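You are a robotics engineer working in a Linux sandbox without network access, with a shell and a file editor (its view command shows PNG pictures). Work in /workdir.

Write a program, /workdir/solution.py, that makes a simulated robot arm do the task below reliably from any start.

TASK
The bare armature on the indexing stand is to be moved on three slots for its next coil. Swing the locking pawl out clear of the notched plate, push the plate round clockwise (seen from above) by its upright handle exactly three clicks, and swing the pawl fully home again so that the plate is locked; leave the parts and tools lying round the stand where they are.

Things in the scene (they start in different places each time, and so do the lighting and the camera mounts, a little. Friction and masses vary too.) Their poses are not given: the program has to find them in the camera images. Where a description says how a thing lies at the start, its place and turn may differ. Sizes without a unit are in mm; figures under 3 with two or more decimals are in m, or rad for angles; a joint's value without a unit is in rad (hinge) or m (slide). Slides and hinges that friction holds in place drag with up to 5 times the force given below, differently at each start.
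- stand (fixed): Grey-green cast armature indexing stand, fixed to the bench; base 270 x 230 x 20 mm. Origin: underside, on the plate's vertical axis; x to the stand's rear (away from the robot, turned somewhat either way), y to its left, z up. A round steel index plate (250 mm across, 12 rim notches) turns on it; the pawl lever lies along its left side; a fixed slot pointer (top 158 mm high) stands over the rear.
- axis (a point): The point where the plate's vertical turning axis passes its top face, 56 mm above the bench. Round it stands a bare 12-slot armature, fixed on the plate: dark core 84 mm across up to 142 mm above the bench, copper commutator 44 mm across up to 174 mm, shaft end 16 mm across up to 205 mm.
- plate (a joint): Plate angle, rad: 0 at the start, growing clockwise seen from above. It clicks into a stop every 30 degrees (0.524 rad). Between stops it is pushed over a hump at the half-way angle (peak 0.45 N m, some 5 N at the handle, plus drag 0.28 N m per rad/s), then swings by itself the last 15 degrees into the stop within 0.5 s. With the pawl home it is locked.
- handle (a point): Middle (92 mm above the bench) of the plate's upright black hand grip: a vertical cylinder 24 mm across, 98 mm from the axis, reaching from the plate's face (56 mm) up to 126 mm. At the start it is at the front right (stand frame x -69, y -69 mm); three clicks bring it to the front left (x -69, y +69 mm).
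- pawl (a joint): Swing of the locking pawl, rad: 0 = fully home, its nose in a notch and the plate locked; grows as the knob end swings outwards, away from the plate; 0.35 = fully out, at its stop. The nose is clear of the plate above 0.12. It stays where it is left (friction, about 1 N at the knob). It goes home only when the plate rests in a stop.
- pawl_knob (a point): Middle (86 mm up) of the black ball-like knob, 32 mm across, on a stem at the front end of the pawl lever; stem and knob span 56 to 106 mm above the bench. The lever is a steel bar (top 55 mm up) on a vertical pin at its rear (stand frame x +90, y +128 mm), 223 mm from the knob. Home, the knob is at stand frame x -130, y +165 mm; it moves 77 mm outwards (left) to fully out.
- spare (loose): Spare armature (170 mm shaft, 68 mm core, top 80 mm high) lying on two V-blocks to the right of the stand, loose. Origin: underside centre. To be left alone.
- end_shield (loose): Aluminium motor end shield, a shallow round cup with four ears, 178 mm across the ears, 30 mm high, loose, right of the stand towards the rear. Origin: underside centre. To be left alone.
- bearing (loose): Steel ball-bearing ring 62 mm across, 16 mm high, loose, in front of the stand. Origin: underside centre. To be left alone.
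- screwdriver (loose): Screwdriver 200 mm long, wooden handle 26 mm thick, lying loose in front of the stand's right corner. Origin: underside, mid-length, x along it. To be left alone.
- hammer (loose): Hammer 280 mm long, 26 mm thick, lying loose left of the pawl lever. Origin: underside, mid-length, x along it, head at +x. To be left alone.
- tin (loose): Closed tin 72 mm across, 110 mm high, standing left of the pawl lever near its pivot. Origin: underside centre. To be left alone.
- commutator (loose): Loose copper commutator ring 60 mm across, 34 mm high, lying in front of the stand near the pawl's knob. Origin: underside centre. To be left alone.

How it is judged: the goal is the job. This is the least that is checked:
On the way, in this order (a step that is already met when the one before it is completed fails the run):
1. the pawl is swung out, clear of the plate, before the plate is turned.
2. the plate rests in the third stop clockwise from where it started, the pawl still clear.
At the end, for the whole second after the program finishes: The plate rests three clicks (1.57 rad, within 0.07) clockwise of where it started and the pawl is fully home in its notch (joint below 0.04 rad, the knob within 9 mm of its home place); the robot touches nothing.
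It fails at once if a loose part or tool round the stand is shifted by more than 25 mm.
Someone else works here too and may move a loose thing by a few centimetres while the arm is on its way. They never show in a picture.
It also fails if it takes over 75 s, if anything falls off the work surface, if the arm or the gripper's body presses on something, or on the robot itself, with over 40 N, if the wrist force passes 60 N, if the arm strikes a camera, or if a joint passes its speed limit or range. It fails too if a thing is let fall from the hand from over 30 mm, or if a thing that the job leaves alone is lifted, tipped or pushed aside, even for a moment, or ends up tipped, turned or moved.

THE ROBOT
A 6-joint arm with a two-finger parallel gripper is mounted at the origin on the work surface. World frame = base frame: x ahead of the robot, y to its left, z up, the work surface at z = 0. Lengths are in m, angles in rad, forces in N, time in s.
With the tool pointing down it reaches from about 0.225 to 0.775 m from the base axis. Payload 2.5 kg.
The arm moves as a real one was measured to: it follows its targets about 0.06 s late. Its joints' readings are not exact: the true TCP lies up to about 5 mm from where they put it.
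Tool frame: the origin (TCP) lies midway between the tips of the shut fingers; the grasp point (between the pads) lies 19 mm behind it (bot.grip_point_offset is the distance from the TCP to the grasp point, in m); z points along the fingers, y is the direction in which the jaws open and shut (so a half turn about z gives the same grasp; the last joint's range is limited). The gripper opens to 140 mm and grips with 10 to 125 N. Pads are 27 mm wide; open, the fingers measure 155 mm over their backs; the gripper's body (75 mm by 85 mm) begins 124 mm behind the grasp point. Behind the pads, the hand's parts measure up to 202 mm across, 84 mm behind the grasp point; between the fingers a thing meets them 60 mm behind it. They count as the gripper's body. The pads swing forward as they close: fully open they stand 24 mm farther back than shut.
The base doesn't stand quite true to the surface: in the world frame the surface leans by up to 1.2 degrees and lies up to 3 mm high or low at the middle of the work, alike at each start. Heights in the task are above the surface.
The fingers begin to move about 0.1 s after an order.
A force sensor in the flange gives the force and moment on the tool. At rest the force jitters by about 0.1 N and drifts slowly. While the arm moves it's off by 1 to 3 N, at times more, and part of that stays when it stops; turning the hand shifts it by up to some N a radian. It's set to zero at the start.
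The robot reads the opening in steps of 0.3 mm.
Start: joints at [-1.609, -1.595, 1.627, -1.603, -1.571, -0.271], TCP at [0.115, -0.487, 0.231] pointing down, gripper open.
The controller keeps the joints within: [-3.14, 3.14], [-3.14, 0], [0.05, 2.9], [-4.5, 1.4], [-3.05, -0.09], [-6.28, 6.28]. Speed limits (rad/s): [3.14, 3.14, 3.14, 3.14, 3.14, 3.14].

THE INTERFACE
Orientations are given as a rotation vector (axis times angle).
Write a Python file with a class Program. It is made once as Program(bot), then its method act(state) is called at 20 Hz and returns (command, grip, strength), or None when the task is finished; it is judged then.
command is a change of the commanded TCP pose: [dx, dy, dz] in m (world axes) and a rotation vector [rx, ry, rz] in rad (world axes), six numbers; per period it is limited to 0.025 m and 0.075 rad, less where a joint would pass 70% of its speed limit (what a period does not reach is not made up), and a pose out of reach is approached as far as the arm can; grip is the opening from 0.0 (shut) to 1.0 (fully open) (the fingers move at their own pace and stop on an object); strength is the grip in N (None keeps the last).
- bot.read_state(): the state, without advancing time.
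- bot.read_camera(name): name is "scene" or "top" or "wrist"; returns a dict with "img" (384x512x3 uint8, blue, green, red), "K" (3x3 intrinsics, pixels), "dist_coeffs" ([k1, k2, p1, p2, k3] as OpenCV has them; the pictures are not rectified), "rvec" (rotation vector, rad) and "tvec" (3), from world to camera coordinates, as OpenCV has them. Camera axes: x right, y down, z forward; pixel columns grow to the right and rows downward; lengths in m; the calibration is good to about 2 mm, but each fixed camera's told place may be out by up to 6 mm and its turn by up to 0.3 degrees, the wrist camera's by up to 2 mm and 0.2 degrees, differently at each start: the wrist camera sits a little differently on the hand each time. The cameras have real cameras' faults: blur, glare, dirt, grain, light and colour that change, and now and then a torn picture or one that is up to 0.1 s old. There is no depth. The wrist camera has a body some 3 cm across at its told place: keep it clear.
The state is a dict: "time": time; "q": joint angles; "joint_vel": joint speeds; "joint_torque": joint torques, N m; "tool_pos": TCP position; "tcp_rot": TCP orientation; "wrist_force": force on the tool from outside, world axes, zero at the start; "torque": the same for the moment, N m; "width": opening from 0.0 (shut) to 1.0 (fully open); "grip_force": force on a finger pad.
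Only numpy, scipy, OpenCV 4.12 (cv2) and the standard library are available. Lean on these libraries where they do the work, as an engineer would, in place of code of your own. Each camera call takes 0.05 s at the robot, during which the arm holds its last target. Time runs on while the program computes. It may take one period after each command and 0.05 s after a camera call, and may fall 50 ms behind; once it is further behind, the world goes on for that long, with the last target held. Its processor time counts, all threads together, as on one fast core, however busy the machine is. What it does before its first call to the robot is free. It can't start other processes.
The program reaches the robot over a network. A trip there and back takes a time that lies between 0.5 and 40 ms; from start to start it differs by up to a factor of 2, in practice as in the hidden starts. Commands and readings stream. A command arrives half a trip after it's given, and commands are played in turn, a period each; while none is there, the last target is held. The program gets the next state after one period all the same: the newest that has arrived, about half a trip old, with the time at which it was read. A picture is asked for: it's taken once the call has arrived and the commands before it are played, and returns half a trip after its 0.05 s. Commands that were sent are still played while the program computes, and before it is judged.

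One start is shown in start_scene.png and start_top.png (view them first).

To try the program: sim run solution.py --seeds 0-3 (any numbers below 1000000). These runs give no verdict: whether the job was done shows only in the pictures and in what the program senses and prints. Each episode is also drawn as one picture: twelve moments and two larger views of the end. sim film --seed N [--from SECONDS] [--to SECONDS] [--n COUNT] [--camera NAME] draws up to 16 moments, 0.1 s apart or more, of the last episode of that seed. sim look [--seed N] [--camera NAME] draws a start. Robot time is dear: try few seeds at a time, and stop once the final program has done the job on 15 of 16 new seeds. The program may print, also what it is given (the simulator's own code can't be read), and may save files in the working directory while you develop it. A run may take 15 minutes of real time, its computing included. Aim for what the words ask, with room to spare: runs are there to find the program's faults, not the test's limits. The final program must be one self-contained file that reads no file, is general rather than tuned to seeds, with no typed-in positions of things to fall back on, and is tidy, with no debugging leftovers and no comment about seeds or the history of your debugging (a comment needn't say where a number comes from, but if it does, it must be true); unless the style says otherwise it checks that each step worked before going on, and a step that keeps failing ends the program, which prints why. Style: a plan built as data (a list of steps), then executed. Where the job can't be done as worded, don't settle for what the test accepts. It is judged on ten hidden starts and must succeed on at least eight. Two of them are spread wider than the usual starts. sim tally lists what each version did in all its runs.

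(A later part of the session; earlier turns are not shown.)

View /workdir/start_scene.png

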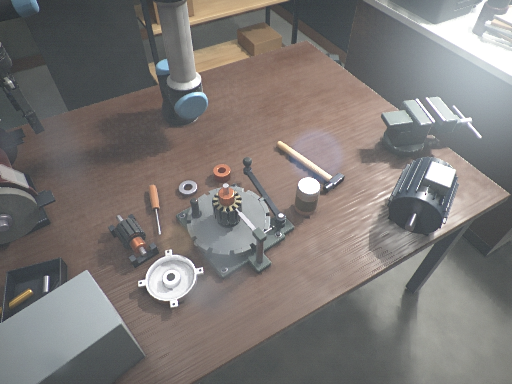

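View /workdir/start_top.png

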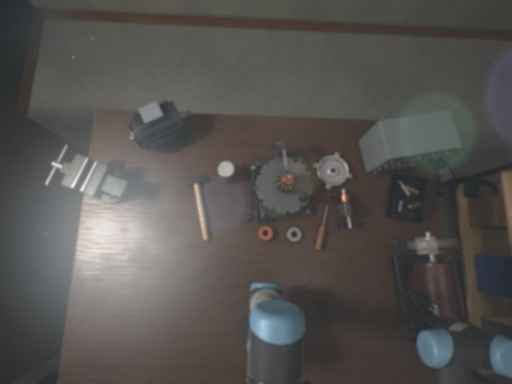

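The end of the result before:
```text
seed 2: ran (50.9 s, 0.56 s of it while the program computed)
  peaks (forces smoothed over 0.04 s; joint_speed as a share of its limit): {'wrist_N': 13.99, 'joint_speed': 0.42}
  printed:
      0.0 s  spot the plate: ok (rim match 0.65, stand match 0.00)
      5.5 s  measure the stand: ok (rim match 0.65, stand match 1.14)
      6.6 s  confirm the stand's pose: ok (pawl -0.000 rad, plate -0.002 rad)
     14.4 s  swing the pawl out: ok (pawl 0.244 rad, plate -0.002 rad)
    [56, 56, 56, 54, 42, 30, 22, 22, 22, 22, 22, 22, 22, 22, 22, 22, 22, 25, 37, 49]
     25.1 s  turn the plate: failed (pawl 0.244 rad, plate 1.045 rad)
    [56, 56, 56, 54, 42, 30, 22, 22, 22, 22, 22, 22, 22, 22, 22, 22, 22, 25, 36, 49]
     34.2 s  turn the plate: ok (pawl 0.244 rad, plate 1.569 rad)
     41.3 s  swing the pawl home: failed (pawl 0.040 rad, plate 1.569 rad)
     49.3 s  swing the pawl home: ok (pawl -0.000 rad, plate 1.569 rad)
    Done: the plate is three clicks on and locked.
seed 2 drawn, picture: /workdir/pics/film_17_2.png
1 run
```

```bash
cd /workdir; sed -n 1,50p solution.py; sed -n '/^# -* moving/,$p' solution.py; sim run solution.py --seeds 100-107
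```

```text
"""Index the armature stand three clicks: pawl out, plate round, pawl home.

The fixed cameras find the plate roughly; the wrist camera then fits an edge model of the stand.
Knob and handle are pushed with the jaws set as a loose fork round them, so small errors of
position cause no force and the plate can settle in its stop by itself. After each push the
wrist camera reads both joints. The job is the list PLAN, which Program executes.
"""
from dataclasses import dataclass, replace
from typing import Callable

import cv2
import numpy as np
from scipy.ndimage import map_coordinates
from scipy.optimize import minimize
from scipy.spatial.transform import Rotation

# ---------------------------------------------------------------- the stand (m, rad; stand frame)
CLICK = np.pi / 6
CLICKS = 3
PLATE_RADIUS, PLATE_TOP = 0.125, 0.056
NOTCH_WIDTH, NOTCH_DEPTH = 0.012, 0.012
BASE_HALF_X, BASE_HALF_Y, BASE_TOP = 0.135, 0.115, 0.020
HANDLE_ORBIT, HANDLE_BEARING = 0.098, 1.25 * np.pi
HANDLE_WIDTH, HANDLE_SHOULDER = 0.024, 0.115
COLLAR_RADIUS, COLLAR_TOP = 0.016, 0.062
PIVOT, KNOB_HOME = np.array([0.090, 0.128]), np.array([-0.130, 0.165])
LEVER_LENGTH = np.linalg.norm(KNOB_HOME - PIVOT)
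LEVER_BEARING = np.arctan2(*(KNOB_HOME - PIVOT)[::-1])
LEVER_WIDTH, LEVER_TOP = 0.016, 0.055
KNOB_WIDTH, KNOB_CENTRE = 0.032, 0.090

# ---------------------------------------------------------------- how the job is done (m, rad, N, s)
PERIOD = 0.05
JAW_SPAN, JAW_STRENGTH = 0.140, 40.0
FORK_GAP = 0.016  # between each pad and the part: room for the plate to swing ahead into a stop
RELEASE_GAP = 0.008  # what each pad draws back before the hand rises
TRAVEL_HEIGHT, HOVER_HEIGHT = 0.33, 0.24
KNOB_PUSH_HEIGHT, HANDLE_PUSH_HEIGHT = 0.074, 0.082
GUARDED_DESCENT = 0.065  # the last stretch down, slow and watched by the force sensor
LOOKOUT = np.array([-0.13, 0.08, 0.29])  # TCP in the stand frame, all of the stand in view
TRAVEL_SPEED, DESCENT_SPEED, PUSH_SPEED, CREEP_SPEED, TURN_RATE = 0.18, 0.06, 0.03, 0.005, 0.55
DESCENT_FORCE, PUSH_FORCE, SEAT_FORCE = 15.0, 32.0, 8.0
PAWL_OUT, PAWL_CLEAR, PAWL_NEAR, PAWL_SEATED, PAWL_OVERRUN = 0.27, 0.19, 0.055, 0.02, -0.06
OUTWARDS, INWARDS = 1, -1
PLATE_GOAL, PLATE_TOLERANCE = CLICKS * CLICK, 0.04
MIN_RIM, MIN_STAND, MIN_PAWL, MIN_HANDLE = 0.30, 0.60, 0.45, 0.25  # least match that is believed
TRIES, TIME_LIMIT = 3, 70.0


def polar(radius, bearing, z=0.0):
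# ---------------------------------------------------------------- moving
class Fault(Exception):
    """A step did not go as planned."""


class Arm:
    """Motions with the tool pointing down. Each is a generator of one command per period."""

    def __init__(self, state):
        self.state = state
        self.opening = 1.0
        self.position = self.yaw = None
        self.adopt_pose()

    def adopt_pose(self):
        """Take the measured pose as the commanded one; right only at rest and touching nothing."""
        self.position = np.array(self.state["tool_pos"], float)
        x_axis = Rotation.from_rotvec(self.state["tcp_rot"]).apply([1, 0, 0])
        self.yaw = np.arctan2(x_axis[1], x_axis[0])

    def force(self):
        return np.array(self.state["wrist_force"], float)

    def command(self, position, yaw):
        change = np.r_[position - self.position, 0, 0, yaw - self.yaw]
        self.position, self.yaw = position, yaw
        return change, self.opening, JAW_STRENGTH

    def wait(self, seconds):
        for _ in range(round(seconds / PERIOD)):
            yield self.command(self.position, self.yaw)

    def set_jaws(self, width):
        self.opening = width / JAW_SPAN

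    def await_jaws(self):
        for _ in range(round(2.0 / PERIOD)):
            if abs(self.state["width"] - self.opening) * JAW_SPAN < 0.002:
                return
            yield from self.wait(PERIOD)
        raise Fault("the jaws did not reach their opening")

    def follow(self, path, seconds, force_limit=np.inf):
        """Run smoothly along path(u) -> (position, yaw), u from 0 to 1."""
        zero = self.force()
        n = int(np.ceil(max(seconds, 0.3) / PERIOD))
        for u in 0.5 - 0.5 * np.cos(np.pi * np.arange(1, n + 1) / n):
            load = np.linalg.norm(self.force() - zero)
            if load > force_limit:
                raise Fault(f"the hand met {load:.0f} N of resistance")
            yield self.command(*path(u))

    def move(self, position, yaw, speed=TRAVEL_SPEED, force_limit=np.inf):
        start, start_yaw = self.position, self.yaw
        seconds = max(np.linalg.norm(position - start) / speed, abs(yaw - start_yaw) / TURN_RATE)
        yield from self.follow(lambda u: (start + u * (position - start), start_yaw + u * (yaw - start_yaw)),
                               seconds, force_limit)

    def rise(self, height):
        if self.position[2] < height - 0.005:
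            yield from self.move(np.r_[self.position[:2], height], self.yaw)

    def creep(self, goal, stop_force):
        """Move slowly towards goal until something pushes back with stop_force."""
        zero, start = self.force(), self.position
        distance = np.linalg.norm(goal - start)
        heading = (goal - start) / distance
        for travelled in np.arange(0, distance, CREEP_SPEED * PERIOD):
            if (zero - self.force()) @ heading > stop_force:
                return
            yield self.command(start + heading * travelled, self.yaw)


# ---------------------------------------------------------------- actions and checks
class Job:
    """What is known of the stand, and the actions and checks that plan steps are made of."""

    def __init__(self, bot, arm):
        self.bot, self.arm = bot, arm
        self.stand = None
        self.rim_match = self.stand_match = 0.0
        self.stand_shift = np.inf
        self.pawl = self.plate = None

    def view(self, camera):
        return View([self.bot.read_camera(camera) for _ in range(3)])

    def spot_plate(self):
        yield from self.arm.wait(PERIOD)
        x, y, self.rim_match = find_rim([self.view("top"), self.view("scene")],
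                                        np.arange(0.2, 0.95, 0.004), np.arange(-0.55, 0.55, 0.004))
        self.stand = Stand(x, y, 0.0, 0.0)

    def fly_to_stand(self):
        yield from self.arm.rise(TRAVEL_HEIGHT)
        yield from self.arm.move(np.r_[self.stand.to_world(LOOKOUT)[:2], TRAVEL_HEIGHT], self.stand.yaw)

    def go_to_lookout(self):
        yield from self.arm.rise(self.stand.z + HOVER_HEIGHT)
        self.arm.set_jaws(JAW_SPAN)
        yield from self.arm.move(self.stand.to_world(LOOKOUT), self.stand.yaw)
        yield from self.arm.await_jaws()
        yield from self.arm.wait(0.4)
        self.arm.adopt_pose()

    def measure_stand(self):
        stand, self.stand_match = fit_stand(self.view("wrist"), self.stand)
        if self.stand_match >= MIN_STAND:
            knob = lever_at(0.0, KNOB_CENTRE)
            self.stand_shift = np.linalg.norm(stand.to_world(knob) - self.stand.to_world(knob))
            self.stand = stand
        yield from self.arm.wait(PERIOD)

    def read_joints(self):
        self.pawl = self.plate = None
        for _ in range(TRIES):
            view = self.view("wrist")
            (pawl, pawl_match), (plate, handle_match) = read_pawl(view, self.stand), read_plate(view, self.stand)
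            if pawl_match >= MIN_PAWL and handle_match >= MIN_HANDLE:
                self.pawl, self.plate = pawl, plate
                return
            yield from self.arm.wait(0.2)
        raise Fault(f"pawl or handle not seen (matches {pawl_match:.2f} and {handle_match:.2f})")

    def knob_pose(self, pawl):
        """The knob is round, so the hand keeps one yaw, square to the lever at half swing."""
        yaw = self.stand.yaw + LEVER_BEARING - np.pi - PAWL_OUT / 2
        return self.stand.to_world(lever_at(pawl, KNOB_PUSH_HEIGHT)), yaw

    def handle_pose(self, plate):
        """The jaws lie along the handle's orbit, which keeps the hand's thin side to the armature."""
        yaw = self.stand.yaw + HANDLE_BEARING - np.pi - plate
        return self.stand.to_world(handle_at(plate, HANDLE_PUSH_HEIGHT)), yaw

    def fork(self, pose, width):
        """Lower the jaws round an upright part without touching it."""
        position, yaw = pose
        self.arm.set_jaws(width + 2 * FORK_GAP)
        yield from self.arm.move(np.r_[position[:2], self.stand.z + HOVER_HEIGHT], yaw)
        yield from self.arm.move(position + [0, 0, GUARDED_DESCENT], yaw)
        yield from self.arm.await_jaws()
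        yield from self.arm.wait(0.15)
        yield from self.arm.move(position, yaw, DESCENT_SPEED, DESCENT_FORCE)

    def sweep(self, pose_at, start, end, radius):
        yield from self.arm.follow(lambda u: pose_at(start + u * (end - start)),
                                   abs(end - start) * radius / PUSH_SPEED, PUSH_FORCE)

    def fork_knob(self):
        yield from self.fork(self.knob_pose(self.pawl), KNOB_WIDTH)

    def fork_handle(self):
        if self.pawl < PAWL_CLEAR:
            raise Fault("the pawl is not clear of the plate")
        yield from self.fork(self.handle_pose(self.plate), HANDLE_WIDTH)

    def feel_handle(self):
        """Pinch the handle once, to be sure that it is between the jaws."""
        self.arm.set_jaws(HANDLE_WIDTH / 2)
        yield from self.arm.wait(0.7)
        width = self.arm.state["width"] * JAW_SPAN
        self.arm.set_jaws(HANDLE_WIDTH + 2 * FORK_GAP)
        yield from self.arm.await_jaws()
        if abs(width - HANDLE_WIDTH) > HANDLE_WIDTH / 4:
            raise Fault(f"the jaws closed to {width * 1000:.0f} mm, which is not the handle")

    def swing_pawl(self, goal, direction):
        lead = direction * FORK_GAP / LEVER_LENGTH
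        yield from self.sweep(self.knob_pose, self.pawl, goal + lead, LEVER_LENGTH)

    def seat_pawl(self):
        yield from self.arm.wait(0.25)
        yield from self.arm.creep(self.knob_pose(PAWL_OVERRUN - FORK_GAP / LEVER_LENGTH)[0], SEAT_FORCE)

    def turn_plate(self, goal):
        """Push the handle to a quarter of a click short of the goal; it swings in from there."""
        lead = np.sign(goal - self.plate) * (FORK_GAP / HANDLE_ORBIT - CLICK / 4)
        yield from self.sweep(self.handle_pose, self.plate, goal + lead, HANDLE_ORBIT)
        yield from self.arm.wait(0.5)

    def let_go(self):
        self.arm.set_jaws(min(JAW_SPAN, self.arm.opening * JAW_SPAN + 2 * RELEASE_GAP))
        yield from self.arm.await_jaws()

    def plate_spotted(self):
        return self.rim_match >= MIN_RIM

    def stand_seen(self):
        return self.stand_match >= MIN_STAND

    def stand_confirmed(self):
        return self.stand_seen() and self.stand_shift < 0.005 and abs(self.plate) < PLATE_TOLERANCE

    def pawl_clear(self):
        return self.pawl >= PAWL_CLEAR

    def plate_indexed(self):
        return abs(self.plate - PLATE_GOAL) < PLATE_TOLERANCE and self.pawl_clear()

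    def plate_locked(self):
        return abs(self.plate - PLATE_GOAL) < PLATE_TOLERANCE and self.pawl < PAWL_SEATED

    def summary(self):
        if self.pawl is None:
            return f"rim match {self.rim_match:.2f}, stand match {self.stand_match:.2f}"
        return f"pawl {self.pawl:.3f} rad, plate {self.plate:.3f} rad"


# ---------------------------------------------------------------- the plan
@dataclass(frozen=True)
class Step:
    name: str
    actions: list  # of (Job method, *arguments)
    check: Callable[[Job], bool]


LET_GO_AND_LOOK = [(Job.let_go,), (Job.go_to_lookout,), (Job.read_joints,)]
PLAN = [
    Step("spot the plate",
         [(Job.spot_plate,)],
         Job.plate_spotted),
    Step("measure the stand",
         [(Job.fly_to_stand,), (Job.go_to_lookout,), (Job.measure_stand,)],
         Job.stand_seen),
    Step("confirm the stand's pose",
         [(Job.go_to_lookout,), (Job.measure_stand,), (Job.read_joints,)],
         Job.stand_confirmed),
    Step("swing the pawl out",
         [(Job.fork_knob,), (Job.swing_pawl, PAWL_OUT, OUTWARDS), *LET_GO_AND_LOOK],
         Job.pawl_clear),
    Step("turn the plate",
         [(Job.fork_handle,), (Job.feel_handle,), (Job.turn_plate, PLATE_GOAL), *LET_GO_AND_LOOK],
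         Job.plate_indexed),
    Step("swing the pawl home",
         [(Job.fork_knob,), (Job.swing_pawl, PAWL_NEAR, INWARDS), (Job.seat_pawl,), *LET_GO_AND_LOOK],
         Job.plate_locked),
]


def perform(actions, job):
    for action, *arguments in actions:
        yield from action(job, *arguments)


def attempt(step, job):
    """Do a step once; True if its check holds afterwards."""
    try:
        yield from perform(step.actions, job)
    except Fault as fault:
        print(f"{step.name}: {fault}")
        yield from perform(LET_GO_AND_LOOK, job)
    return step.check(job)


def execute(plan, job):
    for step in plan:
        for _ in range(TRIES):
            done = yield from attempt(step, job)
            print(f"{job.arm.state['time']:5.1f} s  {step.name}: {'ok' if done else 'failed'} ({job.summary()})")
            if done:
                break
        else:
            raise Fault(f"'{step.name}' failed {TRIES} times")
    print("Done: the plate is three clicks on and locked.")


class Program:
    def __init__(self, bot):
        self.arm = Arm(bot.read_state())
        self.commands = execute(PLAN, Job(bot, self.arm))

    def act(self, state):
        self.arm.state = state
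        try:
            if state["time"] > TIME_LIMIT:
                raise Fault("out of time")
            return next(self.commands, None)
        except Fault as fault:
            print(f"Stopped: {fault}.")
            return None
seed 100: ran (39.62 s, 0.34 s of it while the program computed)
  peaks (forces smoothed over 0.04 s; joint_speed as a share of its limit): {'wrist_N': 14.08, 'joint_speed': 0.41}
  printed:
      0.0 s  spot the plate: ok (rim match 0.60, stand match 0.00)
      5.8 s  measure the stand: ok (rim match 0.60, stand match 1.22)
      6.8 s  confirm the stand's pose: ok (pawl -0.000 rad, plate -0.002 rad)
     14.7 s  swing the pawl out: ok (pawl 0.244 rad, plate -0.002 rad)
     28.0 s  turn the plate: ok (pawl 0.244 rad, plate 1.569 rad)
     38.0 s  swing the pawl home: ok (pawl -0.000 rad, plate 1.569 rad)
    Done: the plate is three clicks on and locked.
seed 101: ran (40.08 s, 0.5 s of it while the program computed)
  peaks (forces smoothed over 0.04 s; joint_speed as a share of its limit): {'wrist_N': 16.02, 'joint_speed': 0.37}
  printed:
      0.0 s  spot the plate: ok (rim match 0.65, stand match 0.00)
      5.8 s  measure the stand: ok (rim match 0.65, stand match 1.22)
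      7.3 s  confirm the stand's pose: ok (pawl -0.000 rad, plate -0.002 rad)
     15.2 s  swing the pawl out: ok (pawl 0.244 rad, plate -0.002 rad)
     28.6 s  turn the plate: ok (pawl 0.244 rad, plate 1.569 rad)
     38.5 s  swing the pawl home: ok (pawl -0.000 rad, plate 1.569 rad)
    Done: the plate is three clicks on and locked.
seed 102: ran (39.73 s, 0.47 s of it while the program computed)
  peaks (forces smoothed over 0.04 s; joint_speed as a share of its limit): {'wrist_N': 12.8, 'joint_speed': 0.42}
  printed:
      0.0 s  spot the plate: ok (rim match 0.51, stand match 0.00)
      6.0 s  measure the stand: ok (rim match 0.51, stand match 1.13)
      7.0 s  confirm the stand's pose: ok (pawl -0.000 rad, plate -0.002 rad)
     14.8 s  swing the pawl out: ok (pawl 0.248 rad, plate -0.002 rad)
     28.1 s  turn the plate: ok (pawl 0.248 rad, plate 1.569 rad)
     38.1 s  swing the pawl home: ok (pawl -0.000 rad, plate 1.569 rad)
    Done: the plate is three clicks on and locked.
seed 103: ran (39.68 s, 0.42 s of it while the program computed)
  peaks (forces smoothed over 0.04 s; joint_speed as a share of its limit): {'wrist_N': 15.44, 'joint_speed': 0.45}
  printed:
      0.0 s  spot the plate: ok (rim match 0.44, stand match 0.00)
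      5.9 s  measure the stand: ok (rim match 0.44, stand match 1.21)
      6.9 s  confirm the stand's pose: ok (pawl -0.000 rad, plate -0.002 rad)
     14.8 s  swing the pawl out: ok (pawl 0.244 rad, plate -0.002 rad)
     28.2 s  turn the plate: ok (pawl 0.244 rad, plate 1.569 rad)
     38.0 s  swing the pawl home: ok (pawl -0.000 rad, plate 1.569 rad)
    Done: the plate is three clicks on and locked.
seed 104: ran (39.82 s, 0.42 s of it while the program computed)
  peaks (forces smoothed over 0.04 s; joint_speed as a share of its limit): {'wrist_N': 10.23, 'joint_speed': 0.41}
  printed:
      0.0 s  spot the plate: ok (rim match 0.55, stand match 0.00)
      6.2 s  measure the stand: ok (rim match 0.55, stand match 1.26)
      7.2 s  confirm the stand's pose: ok (pawl -0.000 rad, plate -0.002 rad)
     15.0 s  swing the pawl out: ok (pawl 0.244 rad, plate -0.002 rad)
     28.4 s  turn the plate: ok (pawl 0.244 rad, plate 1.569 rad)
     38.2 s  swing the pawl home: ok (pawl -0.000 rad, plate 1.569 rad)
    Done: the plate is three clicks on and locked.
seed 105: ran (39.46 s, 0.38 s of it while the program computed)
  peaks (forces smoothed over 0.04 s; joint_speed as a share of its limit): {'wrist_N': 16.05, 'joint_speed': 0.43}
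  printed:
      0.0 s  spot the plate: ok (rim match 0.54, stand match 0.00)
      5.8 s  measure the stand: ok (rim match 0.54, stand match 1.24)
      6.8 s  confirm the stand's pose: ok (pawl -0.000 rad, plate 0.003 rad)
     14.7 s  swing the pawl out: ok (pawl 0.240 rad, plate -0.002 rad)
     28.1 s  turn the plate: ok (pawl 0.240 rad, plate 1.569 rad)
     37.8 s  swing the pawl home: ok (pawl -0.000 rad, plate 1.569 rad)
    Done: the plate is three clicks on and locked.
seed 106: ran (39.97 s, 0.47 s of it while the program computed)
  peaks (forces smoothed over 0.04 s; joint_speed as a share of its limit): {'wrist_N': 12.04, 'joint_speed': 0.39}
  printed:
      0.0 s  spot the plate: ok (rim match 0.63, stand match 0.00)
      5.8 s  measure the stand: ok (rim match 0.63, stand match 1.27)
      7.0 s  confirm the stand's pose: ok (pawl -0.000 rad, plate -0.002 rad)
     14.9 s  swing the pawl out: ok (pawl 0.248 rad, plate -0.002 rad)
     28.3 s  turn the plate: ok (pawl 0.248 rad, plate 1.569 rad)
     38.3 s  swing the pawl home: ok (pawl -0.000 rad, plate 1.569 rad)
    Done: the plate is three clicks on and locked.
seed 107: ran (39.17 s, 0.37 s of it while the program computed)
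  peaks (forces smoothed over 0.04 s; joint_speed as a share of its limit): {'wrist_N': 14.5, 'joint_speed': 0.43}
  printed:
      0.0 s  spot the plate: ok (rim match 0.63, stand match 0.00)
      5.2 s  measure the stand: ok (rim match 0.63, stand match 1.25)
      6.2 s  confirm the stand's pose: ok (pawl -0.000 rad, plate -0.002 rad)
     14.0 s  swing the pawl out: ok (pawl 0.248 rad, plate -0.002 rad)
     27.4 s  turn the plate: ok (pawl 0.248 rad, plate 1.569 rad)
     37.5 s  swing the pawl home: ok (pawl -0.000 rad, plate 1.569 rad)
    Done: the plate is three clicks on and locked.
seed 100 drawn, picture: /workdir/pics/film_25_100.png
seed 101 drawn, picture: /workdir/pics/film_25_101.png
seed 102 drawn, picture: /workdir/pics/film_25_102.png
seed 103 drawn, picture: /workdir/pics/film_25_103.png
seed 104 drawn, picture: /workdir/pics/film_25_104.png
seed 105 drawn, picture: /workdir/pics/film_25_105.png
seed 106 drawn, picture: /workdir/pics/film_25_106.png
seed 107 drawn, picture: /workdir/pics/film_25_107.png
8 run
```

```bash
cd /workdir; sim run solution.py --seeds 108-115 | grep -v "confirm\|drawn"; python3 - <<'E'
import cv2,glob,numpy as np
fs=sorted(glob.glob('pics/film_*_1[01][0-9].png'),key=lambda f:f[-7:])
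print(len(fs))
ims=[cv2.imread(f) for f in fs]
w=[cv2.resize(i[675:,:600],(500,375),interpolation=cv2.INTER_AREA) for i in ims]
cv2.imwrite('pics/ends.png',np.vstack([np.hstack(w[k:k+4]) for k in range(0,16,4)]))
p=[np.vstack([cv2.resize(i[60:210,50:250],None,fx=1.25,fy=1.25),cv2.resize(i[510:660,950:1150],None,fx=1.25,fy=1.25)]) for i in ims]
cv2.imwrite('pics/ba.png',np.vstack([np.hstack(p[:8]),np.hstack(p[8:])]))
E
sim tally solution.py
```

View /workdir/pics/ends.png

View /workdir/pics/ba.png

```text
seed 108: ran (40.58 s, 0.47 s of it while the program computed)
  peaks (forces smoothed over 0.04 s; joint_speed as a share of its limit): {'wrist_N': 10.32, 'joint_speed': 0.41}
  printed:
      0.0 s  spot the plate: ok (rim match 0.64, stand match 0.00)
      6.5 s  measure the stand: ok (rim match 0.64, stand match 1.23)
     15.9 s  swing the pawl out: ok (pawl 0.248 rad, plate -0.002 rad)
     29.2 s  turn the plate: ok (pawl 0.248 rad, plate 1.569 rad)
     39.0 s  swing the pawl home: ok (pawl -0.000 rad, plate 1.569 rad)
    Done: the plate is three clicks on and locked.
seed 109: ran (39.29 s, 0.42 s of it while the program computed)
  peaks (forces smoothed over 0.04 s; joint_speed as a share of its limit): {'wrist_N': 15.96, 'joint_speed': 0.41}
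  printed:
      0.0 s  spot the plate: ok (rim match 0.55, stand match 0.00)
      5.8 s  measure the stand: ok (rim match 0.55, stand match 1.24)
     14.6 s  swing the pawl out: ok (pawl 0.236 rad, plate -0.002 rad)
     28.0 s  turn the plate: ok (pawl 0.236 rad, plate 1.569 rad)
     37.6 s  swing the pawl home: ok (pawl -0.000 rad, plate 1.569 rad)
    Done: the plate is three clicks on and locked.
seed 110: ran (39.65 s, 0.45 s of it while the program computed)
  peaks (forces smoothed over 0.04 s; joint_speed as a share of its limit): {'wrist_N': 12.58, 'joint_speed': 0.42}
  printed:
      0.0 s  spot the plate: ok (rim match 0.58, stand match 0.00)
      5.7 s  measure the stand: ok (rim match 0.58, stand match 1.23)
     14.6 s  swing the pawl out: ok (pawl 0.248 rad, plate -0.002 rad)
     28.0 s  turn the plate: ok (pawl 0.248 rad, plate 1.569 rad)
     38.0 s  swing the pawl home: ok (pawl -0.000 rad, plate 1.569 rad)
    Done: the plate is three clicks on and locked.
seed 111: ran (39.66 s, 0.36 s of it while the program computed)
  peaks (forces smoothed over 0.04 s; joint_speed as a share of its limit): {'wrist_N': 13.22, 'joint_speed': 0.42}
  printed:
      0.0 s  spot the plate: ok (rim match 0.63, stand match 0.00)
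      5.7 s  measure the stand: ok (rim match 0.63, stand match 1.18)
     14.6 s  swing the pawl out: ok (pawl 0.248 rad, plate -0.002 rad)
     28.0 s  turn the plate: ok (pawl 0.248 rad, plate 1.569 rad)
     38.0 s  swing the pawl home: ok (pawl -0.000 rad, plate 1.569 rad)
    Done: the plate is three clicks on and locked.
seed 112: ran (39.15 s, 0.52 s of it while the program computed)
  peaks (forces smoothed over 0.04 s; joint_speed as a share of its limit): {'wrist_N': 15.02, 'joint_speed': 0.43}
  printed:
      0.0 s  spot the plate: ok (rim match 0.61, stand match 0.00)
      5.4 s  measure the stand: ok (rim match 0.61, stand match 1.18)
     14.4 s  swing the pawl out: ok (pawl 0.244 rad, plate -0.002 rad)
     27.7 s  turn the plate: ok (pawl 0.244 rad, plate 1.569 rad)
     37.5 s  swing the pawl home: ok (pawl -0.000 rad, plate 1.569 rad)
    Done: the plate is three clicks on and locked.
seed 113: ran (38.86 s, 0.43 s of it while the program computed)
  peaks (forces smoothed over 0.04 s; joint_speed as a share of its limit): {'wrist_N': 16.55, 'joint_speed': 0.4}
  printed:
      0.0 s  spot the plate: ok (rim match 0.63, stand match 0.00)
      4.7 s  measure the stand: ok (rim match 0.63, stand match 1.19)
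     13.7 s  swing the pawl out: ok (pawl 0.244 rad, plate -0.002 rad)
     27.1 s  turn the plate: ok (pawl 0.244 rad, plate 1.569 rad)
     37.2 s  swing the pawl home: ok (pawl -0.004 rad, plate 1.569 rad)
    Done: the plate is three clicks on and locked.
seed 114: ran (39.52 s, 0.37 s of it while the program computed)
  peaks (forces smoothed over 0.04 s; joint_speed as a share of its limit): {'wrist_N': 13.04, 'joint_speed': 0.42}
  printed:
      0.0 s  spot the plate: ok (rim match 0.60, stand match 0.00)
      5.5 s  measure the stand: ok (rim match 0.60, stand match 1.21)
     14.3 s  swing the pawl out: ok (pawl 0.252 rad, plate -0.002 rad)
     27.7 s  turn the plate: ok (pawl 0.252 rad, plate 1.569 rad)
     37.8 s  swing the pawl home: ok (pawl -0.000 rad, plate 1.569 rad)
    Done: the plate is three clicks on and locked.
seed 115: ran (40.31 s, 0.46 s of it while the program computed)
  peaks (forces smoothed over 0.04 s; joint_speed as a share of its limit): {'wrist_N': 12.5, 'joint_speed': 0.42}
  printed:
      0.0 s  spot the plate: ok (rim match 0.52, stand match 0.00)
      6.0 s  measure the stand: ok (rim match 0.52, stand match 1.30)
     14.9 s  swing the pawl out: ok (pawl 0.252 rad, plate -0.002 rad)
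     28.4 s  turn the plate: ok (pawl 0.252 rad, plate 1.569 rad)
     38.6 s  swing the pawl home: ok (pawl -0.000 rad, plate 1.569 rad)
    Done: the plate is three clicks on and locked.
8 run
16
version 1, dev/probe0.py: 2 runs, on seeds 0-1; peak wrist force 0 N, highest fall 0 mm, largest shift of a thing to be left alone 0 mm
version 2, dev/probe1.py: 8 runs, on seeds 0-7; peak wrist force 1 N, highest fall 0 mm, largest shift of a thing to be left alone 0 mm
version 3, dev/logged.py: 2 runs, on seeds 0-1; peak wrist force 13 N, highest fall 0 mm, largest shift of a thing to be left alone 0 mm
version 4, dev/logged.py: 4 runs, on seeds 4-7; peak wrist force 17 N, highest fall 0 mm, largest shift of a thing to be left alone 0 mm
version 5, dev/inject.py: 1 runs, on seeds 2; peak wrist force 14 N, highest fall 0 mm, largest shift of a thing to be left alone 0 mm
version 6, solution.py as it stands: 16 runs, on seeds 100-115; peak wrist force 17 N, highest fall 0 mm, largest shift of a thing to be left alone 0 mm
```

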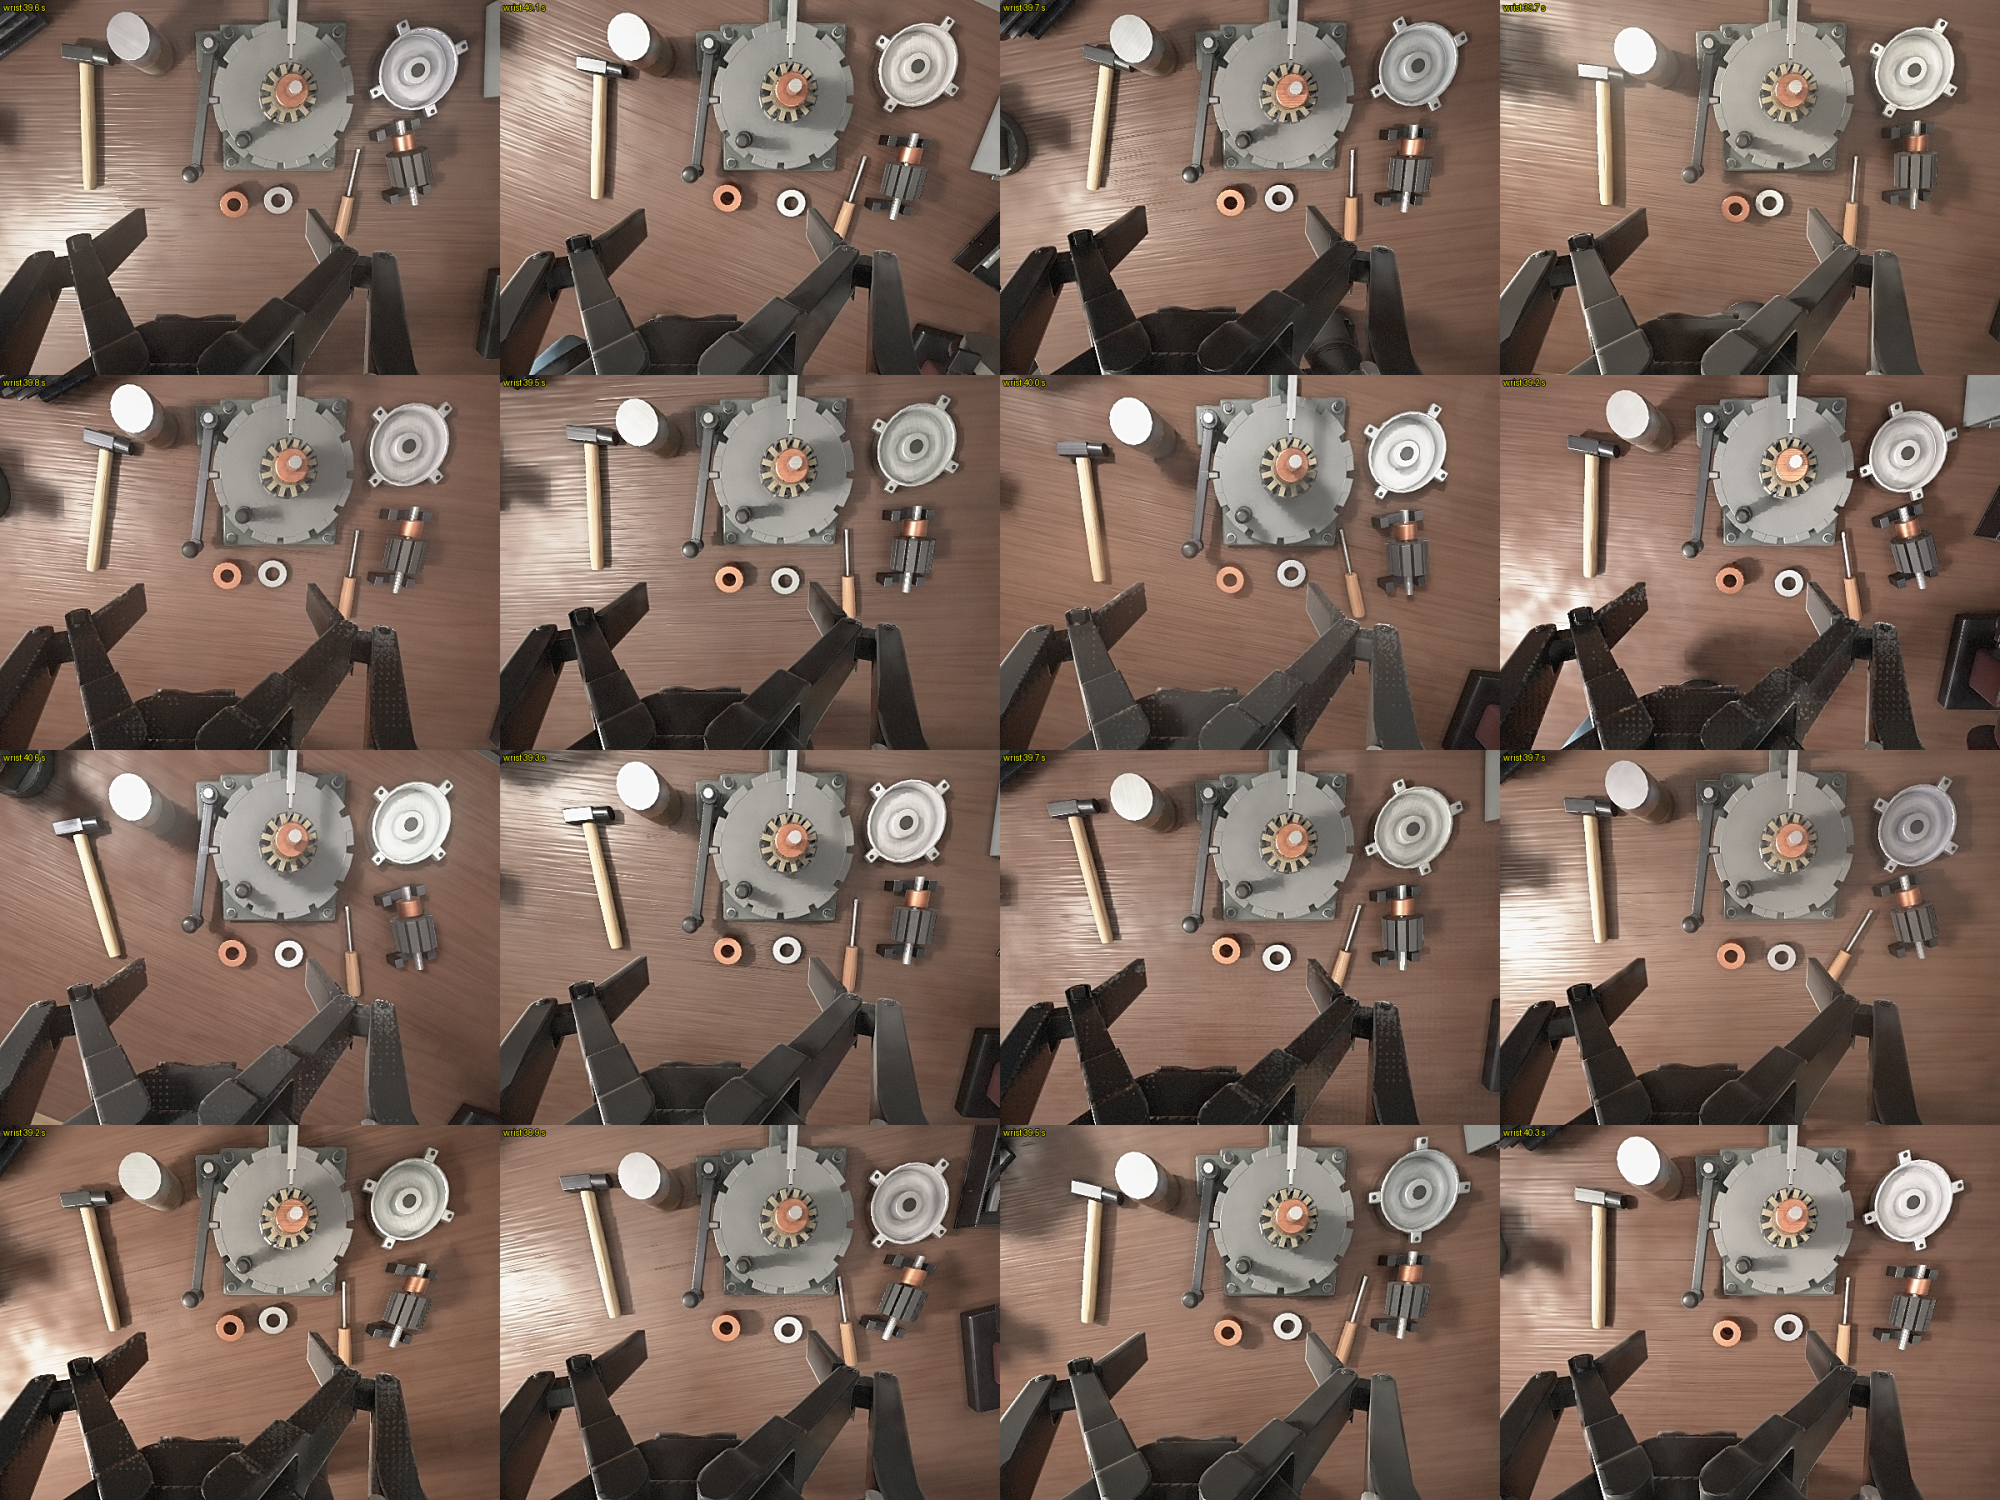

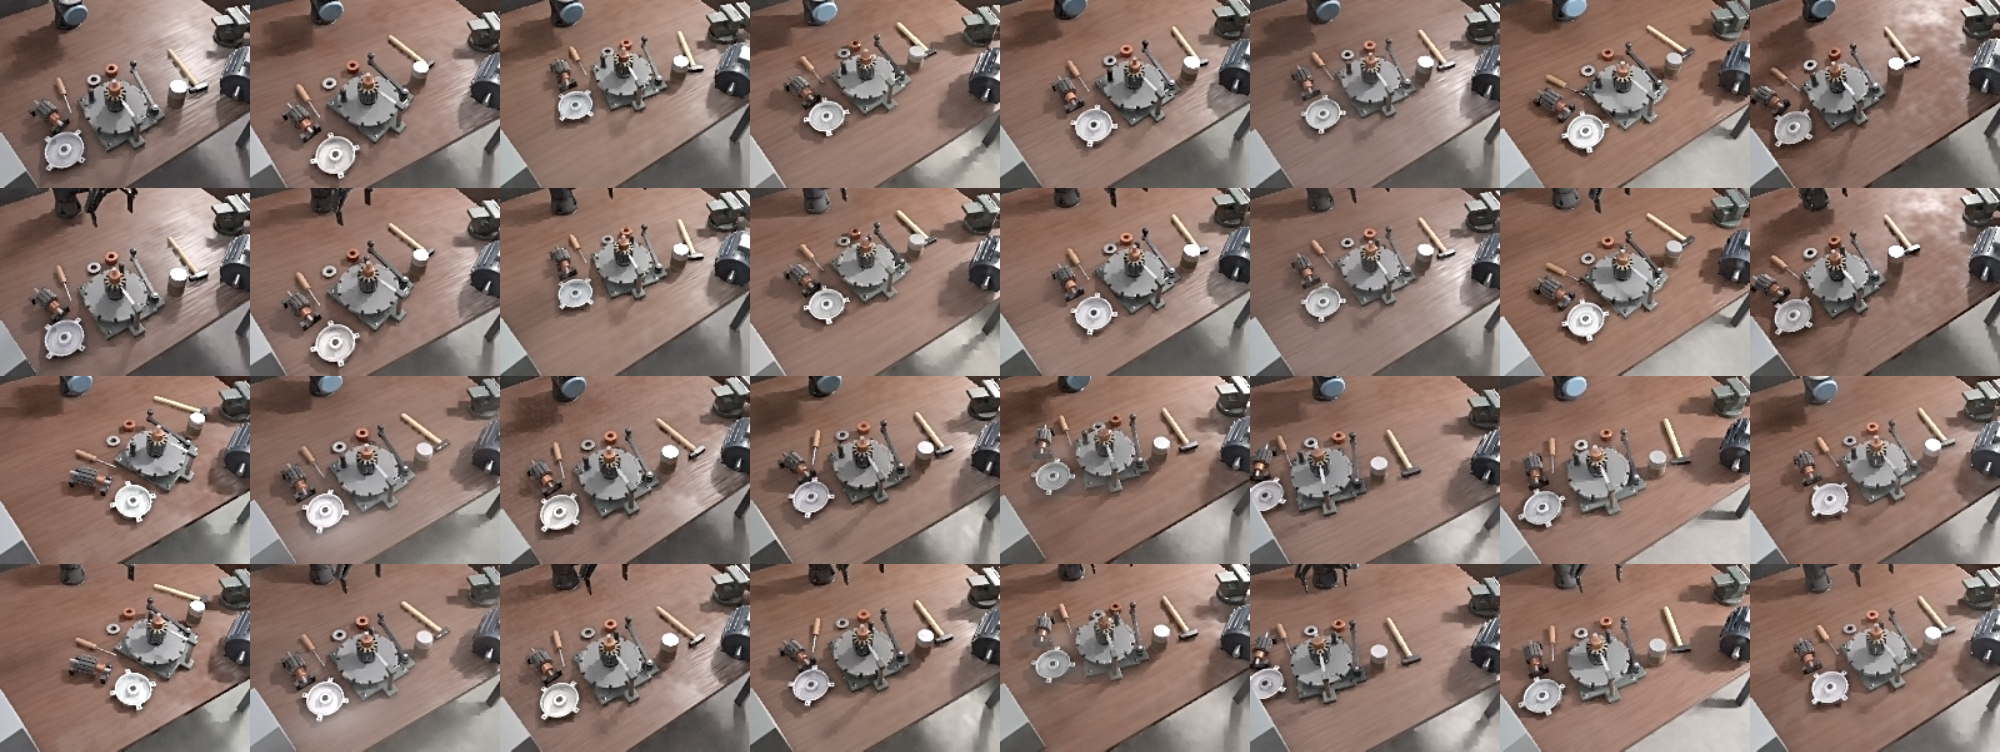

